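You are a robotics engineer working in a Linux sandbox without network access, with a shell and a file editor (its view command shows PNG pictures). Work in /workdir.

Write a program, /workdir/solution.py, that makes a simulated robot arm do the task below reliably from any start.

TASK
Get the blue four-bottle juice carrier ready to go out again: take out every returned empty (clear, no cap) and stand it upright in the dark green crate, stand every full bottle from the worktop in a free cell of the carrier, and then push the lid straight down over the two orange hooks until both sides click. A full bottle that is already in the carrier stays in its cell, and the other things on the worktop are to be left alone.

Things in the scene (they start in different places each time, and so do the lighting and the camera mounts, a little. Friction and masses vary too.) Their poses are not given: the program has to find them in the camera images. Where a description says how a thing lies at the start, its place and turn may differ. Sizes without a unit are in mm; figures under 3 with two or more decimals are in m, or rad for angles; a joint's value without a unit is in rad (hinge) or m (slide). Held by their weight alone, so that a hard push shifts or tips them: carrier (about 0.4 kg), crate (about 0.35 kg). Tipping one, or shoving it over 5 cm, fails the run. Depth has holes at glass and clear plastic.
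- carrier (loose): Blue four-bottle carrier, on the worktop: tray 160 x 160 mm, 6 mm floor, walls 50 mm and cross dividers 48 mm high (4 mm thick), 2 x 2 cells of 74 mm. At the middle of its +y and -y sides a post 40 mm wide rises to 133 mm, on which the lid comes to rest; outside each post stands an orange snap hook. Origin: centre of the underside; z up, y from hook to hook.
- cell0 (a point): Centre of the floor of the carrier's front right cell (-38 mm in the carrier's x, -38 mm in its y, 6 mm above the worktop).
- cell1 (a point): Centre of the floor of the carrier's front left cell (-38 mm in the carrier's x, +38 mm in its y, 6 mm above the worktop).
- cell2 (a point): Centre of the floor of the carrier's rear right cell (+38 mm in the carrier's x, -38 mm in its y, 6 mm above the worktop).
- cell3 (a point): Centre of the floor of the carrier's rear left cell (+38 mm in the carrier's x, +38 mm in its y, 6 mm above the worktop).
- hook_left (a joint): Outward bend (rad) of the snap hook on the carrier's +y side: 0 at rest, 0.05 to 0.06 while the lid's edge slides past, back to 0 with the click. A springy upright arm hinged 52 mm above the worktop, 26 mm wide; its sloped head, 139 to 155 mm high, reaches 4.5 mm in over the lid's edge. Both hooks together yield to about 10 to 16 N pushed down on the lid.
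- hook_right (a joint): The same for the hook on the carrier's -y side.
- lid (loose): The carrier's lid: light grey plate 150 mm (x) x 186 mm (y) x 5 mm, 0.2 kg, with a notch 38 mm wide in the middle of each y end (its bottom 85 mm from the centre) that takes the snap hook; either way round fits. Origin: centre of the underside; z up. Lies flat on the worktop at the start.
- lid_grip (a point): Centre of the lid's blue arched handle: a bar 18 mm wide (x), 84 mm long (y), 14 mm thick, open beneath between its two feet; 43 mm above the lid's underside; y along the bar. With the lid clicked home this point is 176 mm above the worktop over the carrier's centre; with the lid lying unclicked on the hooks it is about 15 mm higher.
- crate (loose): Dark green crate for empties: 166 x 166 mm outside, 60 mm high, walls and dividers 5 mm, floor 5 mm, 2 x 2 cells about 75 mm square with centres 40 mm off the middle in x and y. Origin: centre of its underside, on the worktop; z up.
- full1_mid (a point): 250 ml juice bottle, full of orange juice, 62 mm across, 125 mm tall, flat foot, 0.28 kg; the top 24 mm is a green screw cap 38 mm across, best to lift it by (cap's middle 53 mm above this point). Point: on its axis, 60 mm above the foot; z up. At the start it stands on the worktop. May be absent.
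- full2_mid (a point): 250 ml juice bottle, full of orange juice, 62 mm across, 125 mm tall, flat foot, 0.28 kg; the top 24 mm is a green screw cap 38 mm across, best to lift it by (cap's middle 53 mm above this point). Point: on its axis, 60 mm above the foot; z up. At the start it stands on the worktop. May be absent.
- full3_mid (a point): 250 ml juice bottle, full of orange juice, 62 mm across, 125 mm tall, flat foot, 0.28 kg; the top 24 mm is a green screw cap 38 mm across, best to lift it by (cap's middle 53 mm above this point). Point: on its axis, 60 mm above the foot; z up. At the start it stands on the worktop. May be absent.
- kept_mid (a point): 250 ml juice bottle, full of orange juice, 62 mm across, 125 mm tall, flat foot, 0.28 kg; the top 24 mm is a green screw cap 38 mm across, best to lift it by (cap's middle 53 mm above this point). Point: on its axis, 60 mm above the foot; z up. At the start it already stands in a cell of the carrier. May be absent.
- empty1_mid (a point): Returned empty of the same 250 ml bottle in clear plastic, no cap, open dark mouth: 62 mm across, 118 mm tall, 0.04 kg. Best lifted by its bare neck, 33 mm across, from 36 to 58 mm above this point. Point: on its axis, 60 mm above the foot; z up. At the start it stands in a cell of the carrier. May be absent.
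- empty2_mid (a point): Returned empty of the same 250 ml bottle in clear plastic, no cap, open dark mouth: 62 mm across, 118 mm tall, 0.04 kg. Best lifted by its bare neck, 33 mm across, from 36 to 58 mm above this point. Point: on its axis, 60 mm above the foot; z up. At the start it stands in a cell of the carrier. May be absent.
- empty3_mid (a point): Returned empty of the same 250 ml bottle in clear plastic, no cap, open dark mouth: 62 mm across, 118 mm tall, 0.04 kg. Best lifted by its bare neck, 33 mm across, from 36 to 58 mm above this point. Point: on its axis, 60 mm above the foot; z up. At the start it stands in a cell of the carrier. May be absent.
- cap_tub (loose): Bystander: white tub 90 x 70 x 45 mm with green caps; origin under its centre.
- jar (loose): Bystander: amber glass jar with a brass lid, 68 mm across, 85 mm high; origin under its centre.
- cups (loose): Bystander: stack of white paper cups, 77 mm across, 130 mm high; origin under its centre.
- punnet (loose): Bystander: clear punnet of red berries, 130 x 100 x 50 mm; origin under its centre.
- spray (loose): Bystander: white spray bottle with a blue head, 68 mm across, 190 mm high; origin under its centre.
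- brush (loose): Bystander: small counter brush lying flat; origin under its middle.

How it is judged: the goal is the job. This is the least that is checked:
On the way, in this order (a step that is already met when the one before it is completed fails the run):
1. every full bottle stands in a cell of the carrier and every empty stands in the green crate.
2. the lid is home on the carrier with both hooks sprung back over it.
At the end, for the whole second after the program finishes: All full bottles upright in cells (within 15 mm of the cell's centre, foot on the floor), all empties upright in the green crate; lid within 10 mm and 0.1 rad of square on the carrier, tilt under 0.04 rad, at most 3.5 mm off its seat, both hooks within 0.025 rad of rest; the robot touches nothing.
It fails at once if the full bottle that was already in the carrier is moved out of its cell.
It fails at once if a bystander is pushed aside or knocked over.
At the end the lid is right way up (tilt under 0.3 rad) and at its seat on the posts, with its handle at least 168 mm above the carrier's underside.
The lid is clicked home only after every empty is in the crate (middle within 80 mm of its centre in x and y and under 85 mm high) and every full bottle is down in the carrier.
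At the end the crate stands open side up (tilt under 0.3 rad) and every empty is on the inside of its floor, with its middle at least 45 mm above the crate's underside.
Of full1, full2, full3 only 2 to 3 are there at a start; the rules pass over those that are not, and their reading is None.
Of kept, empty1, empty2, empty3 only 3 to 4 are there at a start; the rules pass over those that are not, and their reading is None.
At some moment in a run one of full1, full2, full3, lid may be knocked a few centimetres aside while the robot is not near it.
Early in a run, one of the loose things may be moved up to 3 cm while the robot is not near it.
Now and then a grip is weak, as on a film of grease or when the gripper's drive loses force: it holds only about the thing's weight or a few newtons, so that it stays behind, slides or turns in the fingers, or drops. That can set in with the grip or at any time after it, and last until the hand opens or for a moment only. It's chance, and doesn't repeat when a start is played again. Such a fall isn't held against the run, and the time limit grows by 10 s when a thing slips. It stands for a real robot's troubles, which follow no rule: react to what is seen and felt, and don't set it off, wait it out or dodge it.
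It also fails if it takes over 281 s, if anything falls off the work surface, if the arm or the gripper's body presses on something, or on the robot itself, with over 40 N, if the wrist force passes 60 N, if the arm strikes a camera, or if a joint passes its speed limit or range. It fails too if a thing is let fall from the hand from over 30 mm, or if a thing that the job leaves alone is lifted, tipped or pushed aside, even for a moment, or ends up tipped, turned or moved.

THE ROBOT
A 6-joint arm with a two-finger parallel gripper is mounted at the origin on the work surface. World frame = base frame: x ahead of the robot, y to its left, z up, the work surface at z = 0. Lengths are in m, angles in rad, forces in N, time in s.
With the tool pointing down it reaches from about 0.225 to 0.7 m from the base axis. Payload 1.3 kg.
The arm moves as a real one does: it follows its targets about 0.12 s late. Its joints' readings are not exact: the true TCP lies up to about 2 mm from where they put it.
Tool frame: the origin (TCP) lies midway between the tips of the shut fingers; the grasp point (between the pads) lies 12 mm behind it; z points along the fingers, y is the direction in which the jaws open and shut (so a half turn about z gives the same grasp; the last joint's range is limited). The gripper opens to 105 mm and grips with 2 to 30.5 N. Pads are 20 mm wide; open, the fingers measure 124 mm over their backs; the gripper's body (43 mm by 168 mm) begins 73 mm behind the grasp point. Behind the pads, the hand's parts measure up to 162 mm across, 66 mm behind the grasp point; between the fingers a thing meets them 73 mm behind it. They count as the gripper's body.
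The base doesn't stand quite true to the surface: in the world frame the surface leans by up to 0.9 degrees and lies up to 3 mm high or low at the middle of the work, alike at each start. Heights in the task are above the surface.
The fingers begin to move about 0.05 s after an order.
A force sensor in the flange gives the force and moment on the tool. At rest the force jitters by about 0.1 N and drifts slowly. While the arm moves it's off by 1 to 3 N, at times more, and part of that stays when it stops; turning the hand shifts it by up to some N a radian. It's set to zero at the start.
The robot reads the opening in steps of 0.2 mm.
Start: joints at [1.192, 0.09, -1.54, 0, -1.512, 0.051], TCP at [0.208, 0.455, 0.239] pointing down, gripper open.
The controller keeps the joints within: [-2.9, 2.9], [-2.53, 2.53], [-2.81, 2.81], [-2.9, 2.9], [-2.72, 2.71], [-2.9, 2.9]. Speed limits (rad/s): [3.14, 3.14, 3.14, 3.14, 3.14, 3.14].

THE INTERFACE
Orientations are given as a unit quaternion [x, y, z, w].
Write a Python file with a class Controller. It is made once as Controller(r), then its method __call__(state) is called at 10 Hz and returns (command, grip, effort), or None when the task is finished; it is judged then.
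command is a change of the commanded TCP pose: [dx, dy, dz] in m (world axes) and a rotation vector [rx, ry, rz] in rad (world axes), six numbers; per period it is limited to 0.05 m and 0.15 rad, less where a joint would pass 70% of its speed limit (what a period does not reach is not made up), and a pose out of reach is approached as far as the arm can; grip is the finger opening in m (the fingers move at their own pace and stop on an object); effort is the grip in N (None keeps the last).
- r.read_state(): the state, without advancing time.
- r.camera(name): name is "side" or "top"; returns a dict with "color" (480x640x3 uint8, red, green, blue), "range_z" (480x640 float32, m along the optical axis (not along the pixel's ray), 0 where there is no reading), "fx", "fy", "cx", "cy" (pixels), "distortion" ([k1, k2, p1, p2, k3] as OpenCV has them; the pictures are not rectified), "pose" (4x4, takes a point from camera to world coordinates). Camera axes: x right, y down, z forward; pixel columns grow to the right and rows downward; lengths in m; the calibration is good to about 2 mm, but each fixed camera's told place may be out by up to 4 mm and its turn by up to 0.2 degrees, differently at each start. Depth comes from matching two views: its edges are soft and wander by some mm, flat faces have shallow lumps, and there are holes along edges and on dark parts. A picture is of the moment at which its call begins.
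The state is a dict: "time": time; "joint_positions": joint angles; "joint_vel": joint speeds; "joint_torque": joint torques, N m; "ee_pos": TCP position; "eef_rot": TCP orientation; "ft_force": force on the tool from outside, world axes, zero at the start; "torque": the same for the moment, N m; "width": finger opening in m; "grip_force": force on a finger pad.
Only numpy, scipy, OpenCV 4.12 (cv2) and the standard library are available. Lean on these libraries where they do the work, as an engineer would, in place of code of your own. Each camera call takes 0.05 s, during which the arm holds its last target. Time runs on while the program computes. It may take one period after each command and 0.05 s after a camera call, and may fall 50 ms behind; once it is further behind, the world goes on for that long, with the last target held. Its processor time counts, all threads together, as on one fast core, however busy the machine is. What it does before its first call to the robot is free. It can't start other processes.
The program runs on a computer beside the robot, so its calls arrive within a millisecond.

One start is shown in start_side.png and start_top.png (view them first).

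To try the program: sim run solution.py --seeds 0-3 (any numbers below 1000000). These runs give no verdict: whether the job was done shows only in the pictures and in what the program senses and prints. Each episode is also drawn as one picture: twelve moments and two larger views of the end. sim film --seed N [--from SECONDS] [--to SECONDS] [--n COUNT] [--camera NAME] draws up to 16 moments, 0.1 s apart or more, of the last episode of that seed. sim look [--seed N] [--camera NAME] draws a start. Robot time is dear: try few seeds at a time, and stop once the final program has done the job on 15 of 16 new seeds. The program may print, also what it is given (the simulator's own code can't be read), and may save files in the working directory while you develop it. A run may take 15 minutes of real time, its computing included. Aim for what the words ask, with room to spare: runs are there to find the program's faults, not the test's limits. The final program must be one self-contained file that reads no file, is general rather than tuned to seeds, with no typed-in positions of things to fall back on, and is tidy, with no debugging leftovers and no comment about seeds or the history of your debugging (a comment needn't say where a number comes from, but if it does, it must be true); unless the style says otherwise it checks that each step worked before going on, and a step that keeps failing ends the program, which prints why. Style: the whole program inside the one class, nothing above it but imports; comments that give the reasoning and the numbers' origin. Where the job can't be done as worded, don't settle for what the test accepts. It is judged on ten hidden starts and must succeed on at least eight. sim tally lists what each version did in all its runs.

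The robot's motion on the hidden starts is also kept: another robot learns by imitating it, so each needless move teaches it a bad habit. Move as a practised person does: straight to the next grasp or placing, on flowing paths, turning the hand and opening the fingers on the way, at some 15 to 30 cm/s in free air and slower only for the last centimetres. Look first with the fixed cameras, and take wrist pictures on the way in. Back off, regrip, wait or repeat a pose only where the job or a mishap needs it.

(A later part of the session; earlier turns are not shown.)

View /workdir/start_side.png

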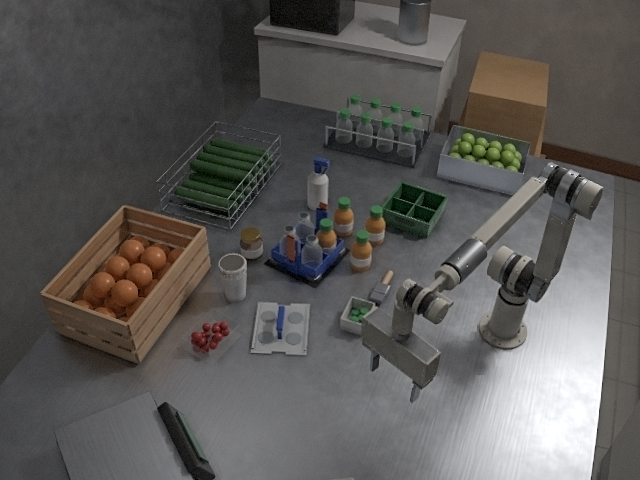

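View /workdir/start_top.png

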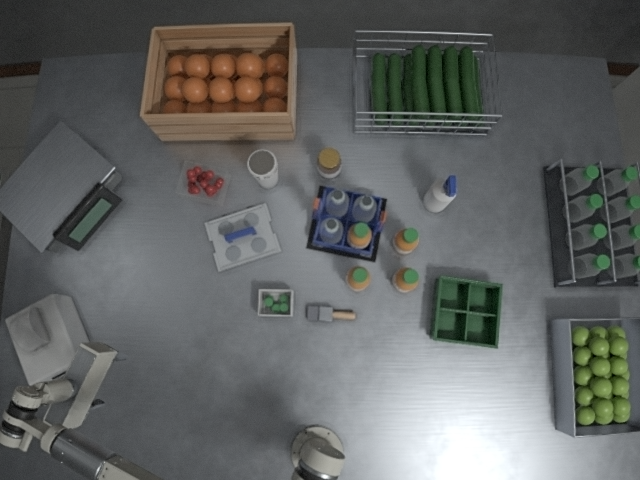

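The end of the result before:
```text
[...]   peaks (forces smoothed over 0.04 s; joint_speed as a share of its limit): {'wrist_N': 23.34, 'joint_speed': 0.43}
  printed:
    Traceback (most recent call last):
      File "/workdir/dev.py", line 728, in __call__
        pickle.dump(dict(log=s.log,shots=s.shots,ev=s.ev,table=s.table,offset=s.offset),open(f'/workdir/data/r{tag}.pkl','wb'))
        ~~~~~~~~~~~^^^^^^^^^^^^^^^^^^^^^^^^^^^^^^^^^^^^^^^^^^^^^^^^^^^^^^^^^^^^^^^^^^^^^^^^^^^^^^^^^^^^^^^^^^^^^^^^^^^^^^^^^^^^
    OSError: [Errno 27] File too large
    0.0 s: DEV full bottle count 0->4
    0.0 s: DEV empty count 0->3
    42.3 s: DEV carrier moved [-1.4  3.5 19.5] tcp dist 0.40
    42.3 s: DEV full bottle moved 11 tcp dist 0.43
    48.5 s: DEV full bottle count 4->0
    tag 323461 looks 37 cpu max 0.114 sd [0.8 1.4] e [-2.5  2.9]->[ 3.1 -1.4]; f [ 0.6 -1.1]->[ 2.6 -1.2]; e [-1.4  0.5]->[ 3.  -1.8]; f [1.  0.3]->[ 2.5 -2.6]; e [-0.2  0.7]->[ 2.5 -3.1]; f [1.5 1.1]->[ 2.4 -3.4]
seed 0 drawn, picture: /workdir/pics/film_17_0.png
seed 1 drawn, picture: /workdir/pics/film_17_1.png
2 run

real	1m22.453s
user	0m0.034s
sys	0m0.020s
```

View /workdir/pics/film_17_0.png

```bash
cd /workdir; ls -la data/r*; cat > lg.py <<'E'
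import pickle,sys,numpy as np
np.set_printoptions(precision=1,suppress=True,linewidth=200,floatmode='fixed')
d=pickle.load(open(f'data/r{sys.argv[1]}.pkl','rb'));a=list(map(float,sys.argv[2:]))
for st,p,t,o,h,e in d['log']:
  if any(x<=st['time']<=y for x,y in zip(a[::2],a[1::2])): print('%.2f'%st['time'],t*1000,'cmd-',(p-t)*1000,'F',st['ft_force'],'T',st['torque']*100,'w %.1f g %.1f'%(st['width']*1000,st['grip_force']),o,h[:1])
E
python3 lg.py 338551 2 4.5 6 8 13 14.2 32 36
```

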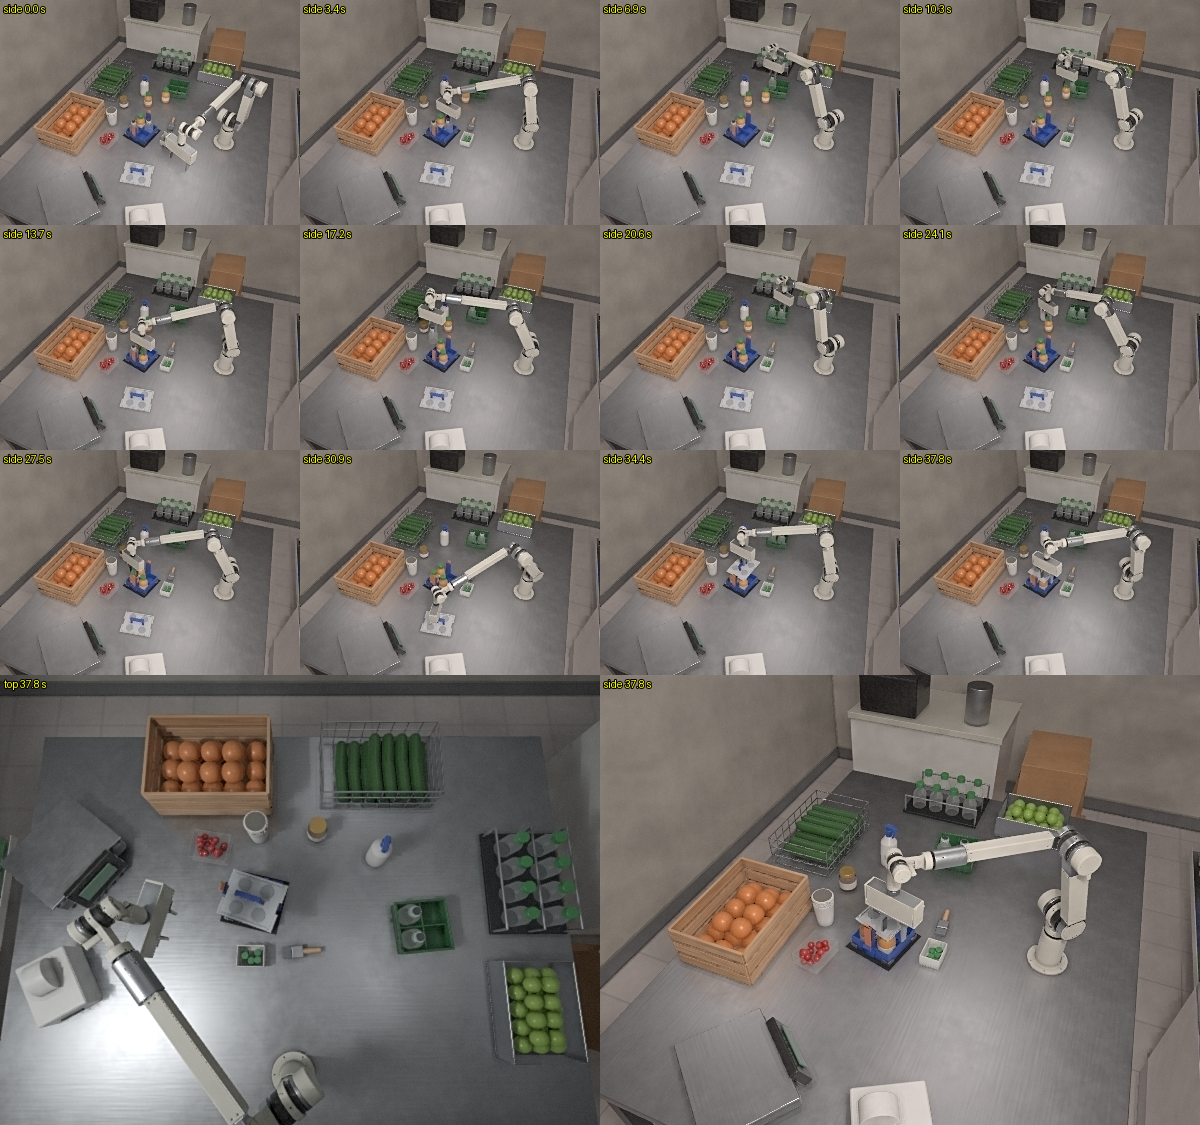

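```text
-rw-r--r-- 1 agent agent 67108864 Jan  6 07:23 data/r323461.pkl
-rw-r--r-- 1 agent agent 60474481 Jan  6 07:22 data/r338551.pkl
2.05 [478.6 153.3 206.1] cmd- [ 33.7 -35.8 -19.6] F [1.0 0.6 0.5] T [-1.3  3.3 -0.7] w 60.0 g 0.0 0.06 
2.15 [495.5 134.4 198.8] cmd- [ 23.6 -24.4 -23.3] F [-1.7  1.1 -0.5] T [-1.5  2.4  0.6] w 60.0 g 0.0 0.06 
2.25 [508.7 119.4 189.7] cmd- [ 11.0 -10.2 -29.2] F [-0.3 -0.2  1.2] T [-3.9  2.4  1.3] w 60.0 g 0.0 0.06 
2.35 [516.8 111.2 178.9] cmd- [  2.9  -2.0 -36.3] F [-1.0 -0.3 -0.7] T [-5.6  2.6  0.9] w 60.0 g 0.0 0.06 
2.45 [521.0 109.9 166.2] cmd- [ -1.3  -0.7 -35.1] F [-1.2  1.1  0.2] T [-0.3  2.6  0.8] w 60.0 g 0.0 0.06 
2.55 [520.9 109.7 149.5] cmd- [ -1.2  -0.5 -25.4] F [-1.4  0.2 -0.2] T [-0.8  4.6 -0.3] w 60.0 g 0.0 0.06 
2.65 [520.4 109.5 136.2] cmd- [ -0.7  -0.3 -19.1] F [-0.7  0.2 -0.1] T [-0.6  3.7  0.2] w 60.0 g 0.0 0.06 
2.75 [520.4 109.4 127.4] cmd- [ -0.7  -0.2 -18.6] F [-0.9  0.9 -0.6] T [0.2 5.6 0.6] w 60.0 g 0.0 0.06 
2.85 [520.7 109.4 119.9] cmd- [ -0.9  -0.2 -14.6] F [-1.0 -0.5  0.7] T [-0.7  5.5  0.9] w 60.0 g 0.0 0.06 
2.95 [520.3 109.3 112.0] cmd- [-0.6 -0.1 -6.6] F [-0.7  0.4  0.4] T [-0.1  4.2 -0.3] w 60.0 g 0.0 0.06 
3.05 [519.9 109.1 107.4] cmd- [-0.2  0.1 -2.0] F [-0.9 -0.0  0.1] T [1.0 2.2 0.6] w 60.0 g 0.0 0.0 
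3.15 [520.1 109.2 106.7] cmd- [-0.4  0.0 -1.3] F [-0.7  0.2 -0.3] T [-0.7  2.9  0.8] w 55.0 g 0.0 0.0 
3.30 [520.1 109.3 106.7] cmd- [-0.4 -0.1 -1.3] F [-1.1  0.2 -0.2] T [ 0.5 11.0 -0.8] w 32.5 g 15.0 0.0 
3.40 [520.1 109.5 106.7] cmd- [0.0 0.0 3.5] F [-1.0  0.1 -0.1] T [-0.9  3.6  0.7] w 32.5 g 15.0 0.0 e
3.50 [520.1 109.6 106.7] cmd- [ 0.0 -0.1 13.8] F [-1.0  0.4 -0.2] T [-0.3  3.6  0.3] w 32.5 g 15.0 0.0 e
3.60 [518.0 109.2 106.9] cmd- [ 2.1  0.3 30.8] F [-1.6  0.4 -1.8] T [-0.4  3.3 -0.3] w 32.5 g 15.0 0.0 e
3.70 [516.6 109.0 114.3] cmd- [ 3.5  0.5 47.5] F [-1.4 -0.3 -1.2] T [-0.4  4.3 -1.3] w 32.5 g 15.0 0.0 e
3.80 [517.8 109.5 132.6] cmd- [ 2.3 -0.0 57.0] F [-0.6 -0.3 -0.3] T [-0.8  2.8  1.0] w 32.5 g 15.0 0.0 e
3.90 [518.5 110.0 156.3] cmd- [ 1.6 -0.5 61.1] F [-0.8 -0.5 -2.3] T [ 0.1  4.6 -1.4] w 32.5 g 15.0 0.0 e
4.00 [518.9 110.4 183.4] cmd- [ 1.2 -0.9 59.8] F [-2.5  1.2 -1.0] T [ 0.9  4.1 -0.3] w 32.5 g 15.0 0.0 e
4.10 [519.3 110.8 211.3] cmd- [ 0.8 -1.3 51.2] F [-0.7 -0.6 -0.4] T [-0.2  3.8  0.5] w 32.5 g 15.0 0.0 e
4.20 [519.7 111.2 237.1] cmd- [ 0.3 -3.4 37.6] F [-0.1 -0.8  1.0] T [0.4 4.1 1.1] w 32.5 g 15.0 0.0 e
4.30 [519.9 111.4 257.2] cmd- [ -0.2 -15.3  24.7] F [-0.8  0.0  0.5] T [ 2.2  2.9 -0.5] w 32.5 g 15.0 0.0 e
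4.40 [519.7 109.1 270.3] cmd- [ -0.7 -33.0  16.3] F [-2.1  1.5 -0.1] T [7.1 4.1 0.5] w 32.5 g 15.0 0.0 e
4.50 [519.3  97.9 278.7] cmd- [ -1.2 -48.5  10.6] F [-1.0  1.2 -0.9] T [6.0 4.8 0.0] w 32.5 g 15.0 0.0 e
6.00 [ 507.0 -277.1  257.6] cmd- [ -1.4 -56.8 -20.0] F [0.4 1.7 1.0] T [ 4.2  5.2 -0.5] w 32.5 g 15.0 0.0 e
6.10 [ 506.3 -303.3  250.3] cmd- [ -1.5 -55.1 -24.2] F [-0.6  1.3  0.7] T [1.0 6.1 0.1] w 32.5 g 15.0 0.0 e
6.20 [ 505.5 -329.6  241.4] cmd- [ -1.3 -45.8 -28.0] F [-1.5  0.1  0.6] T [-1.8  3.0  0.2] w 32.5 g 15.0 0.0 e
6.30 [ 504.7 -353.7  230.2] cmd- [ -0.6 -27.6 -30.7] F [-2.7 -1.7  0.1] T [-2.6  4.8 -0.8] w 32.5 g 15.0 0.0 e
6.40 [ 504.0 -371.3  217.1] cmd- [  0.1 -10.1 -35.2] F [-1.6 -0.4 -0.9] T [-5.2  4.6  0.9] w 32.5 g 15.0 0.0 e
6.50 [ 504.9 -380.0  203.9] cmd- [ -0.9  -1.4 -34.3] F [-2.5 -0.7 -0.3] T [-6.1  5.2 -0.7] w 32.5 g 15.0 0.0 e
6.60 [ 505.3 -381.4  188.2] cmd- [ -1.3   0.1 -25.9] F [-1.6 -0.4 -0.6] T [1.0 4.7 0.1] w 32.5 g 15.0 0.0 e
6.70 [ 504.7 -381.2  173.9] cmd- [ -0.6  -0.2 -18.7] F [0.4 0.2 0.2] T [1.4 3.7 0.6] w 32.5 g 15.0 0.0 e
6.80 [ 504.3 -381.1  164.4] cmd- [ -0.3  -0.2 -19.3] F [-1.6 -0.0 -0.4] T [0.7 6.0 0.9] w 32.5 g 15.0 0.0 e
6.90 [ 504.5 -381.4  156.7] cmd- [ -0.4   0.1 -27.9] F [-1.7  0.1  1.7] T [ 1.1  4.3 -0.4] w 32.5 g 15.0 0.0 e
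7.00 [ 504.6 -381.7  146.3] cmd- [ -0.5   0.3 -30.6] F [-1.2  0.4  0.6] T [0.3 5.0 0.5] w 32.5 g 15.0 0.0 e
7.10 [ 504.1 -381.5  131.0] cmd- [ -0.0   0.2 -21.4] F [-0.9  0.8  0.7] T [1.8 6.0 0.2] w 32.5 g 15.0 0.0 e
7.20 [ 503.2 -381.1  117.0] cmd- [  0.9  -0.2 -10.4] F [-1.6  0.5 -0.6] T [ 1.4  4.3 -0.3] w 32.5 g 15.0 0.0 e
7.30 [ 503.0 -381.1  109.6] cmd- [ 1.0 -0.2 -4.5] F [-1.2  0.1 -0.8] T [-0.8  4.9  0.6] w 32.5 g 15.0 0.0 e
7.40 [ 503.4 -381.5  106.9] cmd- [ 0.6  0.1 -3.2] F [-1.2  0.2  0.2] T [0.3 4.4 0.5] w 32.5 g 15.0 0.0 e
7.50 [ 504.0 -381.9  106.3] cmd- [ 0.1  0.5 -2.6] F [-1.4  0.2  2.0] T [ 3.5 10.7  0.6] w 32.5 g 15.0 0.0 e
7.60 [ 504.4 -382.2  106.2] cmd- [-0.3  0.8  0.0] F [-1.8  0.7  3.8] T [ 6.2 16.9  1.1] w 32.5 g 15.0 0.06 
7.70 [ 504.2 -381.9  105.3] cmd- [-0.2  0.6  0.9] F [-1.1  0.6 -0.2] T [0.1 3.3 0.7] w 37.6 g 0.0 0.06 
7.85 [ 503.7 -381.1  104.7] cmd- [ 0.4 -0.3  5.0] F [-0.9  0.4  0.1] T [ 1.2  3.4 -0.3] w 58.3 g 0.0 0.06 
7.95 [ 503.2 -380.6  104.7] cmd- [ 0.8 -0.7 15.1] F [-1.0  0.4  0.3] T [0.0 3.8 0.9] w 59.8 g 0.0 0.06 
13.00 [531.2 182.3 161.4] cmd- [ -0.2   0.1 -17.2] F [-0.9 -0.5 -3.3] T [1.7 2.7 0.4] w 37.2 g 24.9 0.0 f
13.10 [531.5 182.6 153.6] cmd- [ -0.5  -0.1 -21.6] F [-0.8  1.1 -3.5] T [3.4 2.2 0.4] w 37.2 g 24.9 0.0 f
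13.20 [531.8 182.8 145.5] cmd- [ -0.8  -0.4 -26.3] F [-1.3  0.3 -1.9] T [0.7 2.9 0.9] w 37.2 g 24.9 0.0 f
13.30 [531.7 182.8 133.9] cmd- [ -0.6  -0.4 -20.7] F [-0.2  0.1 -3.7] T [ 1.1  3.8 -0.7] w 37.2 g 24.9 0.0 f
13.40 [530.7 182.5 121.1] cmd- [  0.3  -0.0 -10.7] F [-1.0  0.4 -3.9] T [1.3 6.3 2.0] w 37.2 g 24.9 0.0 f
13.50 [530.3 182.3 113.4] cmd- [ 0.8  0.1 -4.5] F [-1.6  0.6 -3.8] T [1.8 5.0 0.8] w 37.2 g 24.9 0.0 f
13.60 [530.7 182.5 110.4] cmd- [ 0.3 -0.1 -3.1] F [-1.2  0.2 -3.6] T [ 0.5  2.7 -0.4] w 37.2 g 24.9 0.0 f
13.70 [531.1 182.6 109.2] cmd- [-0.1 -0.2 -1.8] F [-1.0  0.1 -3.2] T [1.6 3.1 0.3] w 37.2 g 24.9 0.0 f
13.80 [531.2 182.8 108.8] cmd- [-0.2 -0.4  0.0] F [-2.7  0.1  0.3] T [ 3.9 36.8 -0.5] w 37.4 g 25.0 0.06 
13.90 [531.6 183.0 108.8] cmd- [-0.6 -0.6 -0.0] F [-1.8  0.3 -0.1] T [ 1.1 14.1  0.1] w 42.3 g 0.4 0.06 
14.05 [531.6 183.0 108.8] cmd- [-0.6 -0.6  3.3] F [-1.5  0.6  0.1] T [1.6 6.0 0.2] w 58.9 g 0.0 0.06 
14.15 [531.0 182.8 108.9] cmd- [-0.0 -0.4 13.1] F [-1.3  1.0  0.1] T [1.5 4.9 0.7] w 59.8 g 0.0 0.06 
32.05 [501.5 316.6 206.9] cmd- [ 17.2 -56.6   9.6] F [ 2.9  0.8 -0.7] T [-2.8 -8.2 -1.8] w 17.8 g 30.0 0.0 l
32.15 [509.9 290.6 212.0] cmd- [ 16.7 -58.8   7.3] F [ 1.3  0.1 -0.7] T [-0.9 -6.5 -0.9] w 17.8 g 30.0 0.0 l
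32.30 [519.8 259.7 216.9] cmd- [ 14.3 -58.4   4.0] F [ 2.5  0.7 -2.9] T [11.5 -4.0 -1.2] w 17.8 g 30.0 0.0 l
32.40 [526.4 236.1 218.9] cmd- [ 15.0 -66.0   1.6] F [ 0.8  1.3 -1.2] T [ 6.9 -3.5 -1.2] w 17.8 g 30.0 0.0 l
32.50 [534.0 206.4 220.6] cmd- [ 14.0 -63.2  -3.0] F [ 1.4  3.0 -0.3] T [ 1.8 -1.4 -0.1] w 17.8 g 30.0 0.0 l
32.60 [541.0 175.6 220.5] cmd- [ 11.9 -49.7  -9.3] F [-0.6 -1.5 -0.6] T [-2.3  2.8 -0.2] w 17.8 g 30.0 0.0 l
32.70 [547.6 148.7 217.9] cmd- [  7.1 -29.1 -15.7] F [ 0.5  0.2 -0.7] T [-6.6 -0.2 -0.6] w 17.8 g 30.0 0.0 l
32.80 [552.4 130.4 213.3] cmd- [  2.3 -10.9 -17.1] F [-0.9 -0.7 -1.4] T [-9.0  1.8 -0.1] w 17.8 g 30.0 0.0 l
32.90 [554.6 122.2 207.5] cmd- [  0.1  -2.8 -15.7] F [-0.6 -0.6 -1.5] T [-6.3  5.0  0.9] w 17.8 g 30.0 0.0 l
33.00 [554.9 120.8 200.9] cmd- [ -0.2  -1.4 -11.6] F [-1.9  0.1 -1.3] T [0.9 5.7 0.1] w 17.8 g 30.0 0.0 l
33.10 [554.6 120.7 194.8] cmd- [ 0.2 -1.2 -7.5] F [-1.3  1.1 -1.2] T [1.9 5.7 0.3] w 17.8 g 30.0 0.0 l
33.20 [554.5 120.4 190.9] cmd- [ 0.3 -1.0 -5.6] F [-0.8  0.5 -1.6] T [ 1.9  4.8 -0.3] w 17.8 g 30.0 0.0 l
33.30 [554.6 120.1 188.3] cmd- [ 0.2 -0.6 -5.0] F [-0.9  0.8 -1.5] T [1.0 3.3 0.0] w 17.8 g 30.0 0.0 l
33.40 [554.7 119.8 186.0] cmd- [ 0.1 -0.4 -4.7] F [-1.3  0.7 -1.4] T [ 1.8  4.3 -0.1] w 17.8 g 30.0 0.0 l
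33.50 [554.9 119.8 184.8] cmd- [-0.2 -0.4 -5.5] F [-2.1  1.4  2.3] T [-9.1 27.7 -6.5] w 17.8 g 30.0 0.0 l
33.60 [555.4 120.0 184.0] cmd- [-0.6 -0.5 -6.7] F [-2.0  1.1  4.1] T [-20.0  41.7 -11.0] w 17.8 g 30.0 0.0 l
33.70 [555.6 120.0 182.0] cmd- [-0.8 -0.5 -6.7] F [-1.7  2.0  4.5] T [-8.8 29.7 -7.8] w 17.8 g 30.0 0.0 l
33.80 [555.4 119.9 179.1] cmd- [-0.7 -0.5 -5.8] F [-0.7  1.8  4.7] T [-3.5 19.1 -2.8] w 17.8 g 30.0 0.0 l
33.90 [555.3 119.9 176.6] cmd- [-0.5 -0.5 -5.3] F [-0.7  1.9  4.9] T [-0.0 12.0 -2.3] w 17.8 g 30.0 0.0 l
34.00 [555.2 119.9 174.3] cmd- [-0.4 -0.5 -5.0] F [-0.5  2.2  5.0] T [ 4.7  5.6 -0.1] w 17.8 g 30.0 0.0 l
34.10 [555.2 119.9 172.7] cmd- [-0.4 -0.5 -5.3] F [-2.0  3.2  8.9] T [13.9 26.8  1.8] w 17.8 g 30.0 0.0 l
34.20 [555.6 120.1 172.6] cmd- [-0.8 -0.7 -7.3] F [-4.5  3.2 12.8] T [16.6 75.6 -4.2] w 17.8 g 30.0 0.0 l
34.30 [556.3 120.4 172.5] cmd- [-1.5 -1.0 -9.2] F [-6.1  3.4 16.8] T [ 24.4 101.6  -7.6] w 17.8 g 30.0 0.0 l
34.40 [557.1 120.6 172.5] cmd- [ -2.4  -1.2 -11.2] F [-6.7  3.2 20.4] T [ 24.6 119.0  -5.3] w 17.8 g 30.0 0.0 l
34.50 [558.0 120.8 172.5] cmd- [-3.3 -1.4  0.0] F [-7.6  3.5 24.4] T [ 28.9 133.2  -4.4] w 17.8 g 30.0 0.06 
34.60 [557.0 120.2 168.1] cmd- [-2.2 -0.7  4.4] F [-1.4 -0.2  0.0] T [3.6 2.7 0.7] w 22.8 g 0.0 0.06 
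34.75 [552.2 118.6 166.3] cmd- [2.5 0.9 6.1] F [-1.0  0.5  0.8] T [ 0.3  4.4 -0.4] w 52.9 g 0.0 0.06 
34.85 [552.4 118.6 167.3] cmd- [0.7 3.9 5.3] F [-1.1  0.9  0.1] T [0.4 3.4 1.1] w 59.1 g 0.0 0.06 
34.95 [553.0 118.8 168.4] cmd- [-4.8 12.7  5.4] F [-1.0  0.1  0.1] T [-0.1  3.2 -0.4] w 59.8 g 0.0 0.06 
35.05 [552.5 121.3 169.2] cmd- [-12.1  24.8   8.9] F [-0.9 -0.6 -0.8] T [-2.6  1.9  0.8] w 60.0 g 0.0 0.06 
35.15 [549.5 130.4 173.5] cmd- [-19.7  35.2  13.4] F [-0.1 -2.2  0.0] T [-4.8  1.6  0.6] w 60.0 g 0.0 0.06 
35.25 [541.7 145.0 178.4] cmd- [-23.6  42.5  20.8] F [-1.6 -1.8  0.9] T [-8.5  0.9 -1.1] w 60.0 g 0.1 0.06 
35.35 [531.3 163.9 186.5] cmd- [-24.6  44.8  26.4] F [-0.7 -0.5  1.8] T [-2.4  3.0  0.2] w 60.0 g 0.0 0.06 
35.45 [518.6 185.1 196.8] cmd- [-23.2  44.4  30.5] F [-2.3 -1.2  0.3] T [1.0 4.9 0.3] w 60.0 g 0.0 0.06 
35.55 [506.4 206.2 209.0] cmd- [-22.0  43.9  33.1] F [-0.5 -1.1  0.7] T [0.8 4.1 0.8] w 60.0 g 0.0 0.06 
35.65 [495.2 227.2 223.5] cmd- [-22.0  43.6  33.3] F [-1.0  0.4 -0.3] T [-0.2  2.6 -0.1] w 60.0 g 0.0 0.06 
35.75 [484.2 247.9 238.3] cmd- [-21.9  43.1  31.8] F [-1.1  1.1 -0.6] T [-0.1  4.0  0.6] w 60.0 g 0.0 0.06 
35.85 [473.2 268.5 253.0] cmd- [-19.7  38.7  25.4] F [-1.7  1.8 -0.3] T [0.1 4.5 0.1] w 60.0 g 0.0 0.06 
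35.95 [462.6 288.3 267.1] cmd- [-15.3  30.4  12.8] F [-1.1  1.8  0.7] T [ 4.2  4.8 -0.2] w 60.0 g 0.0 0.06
```

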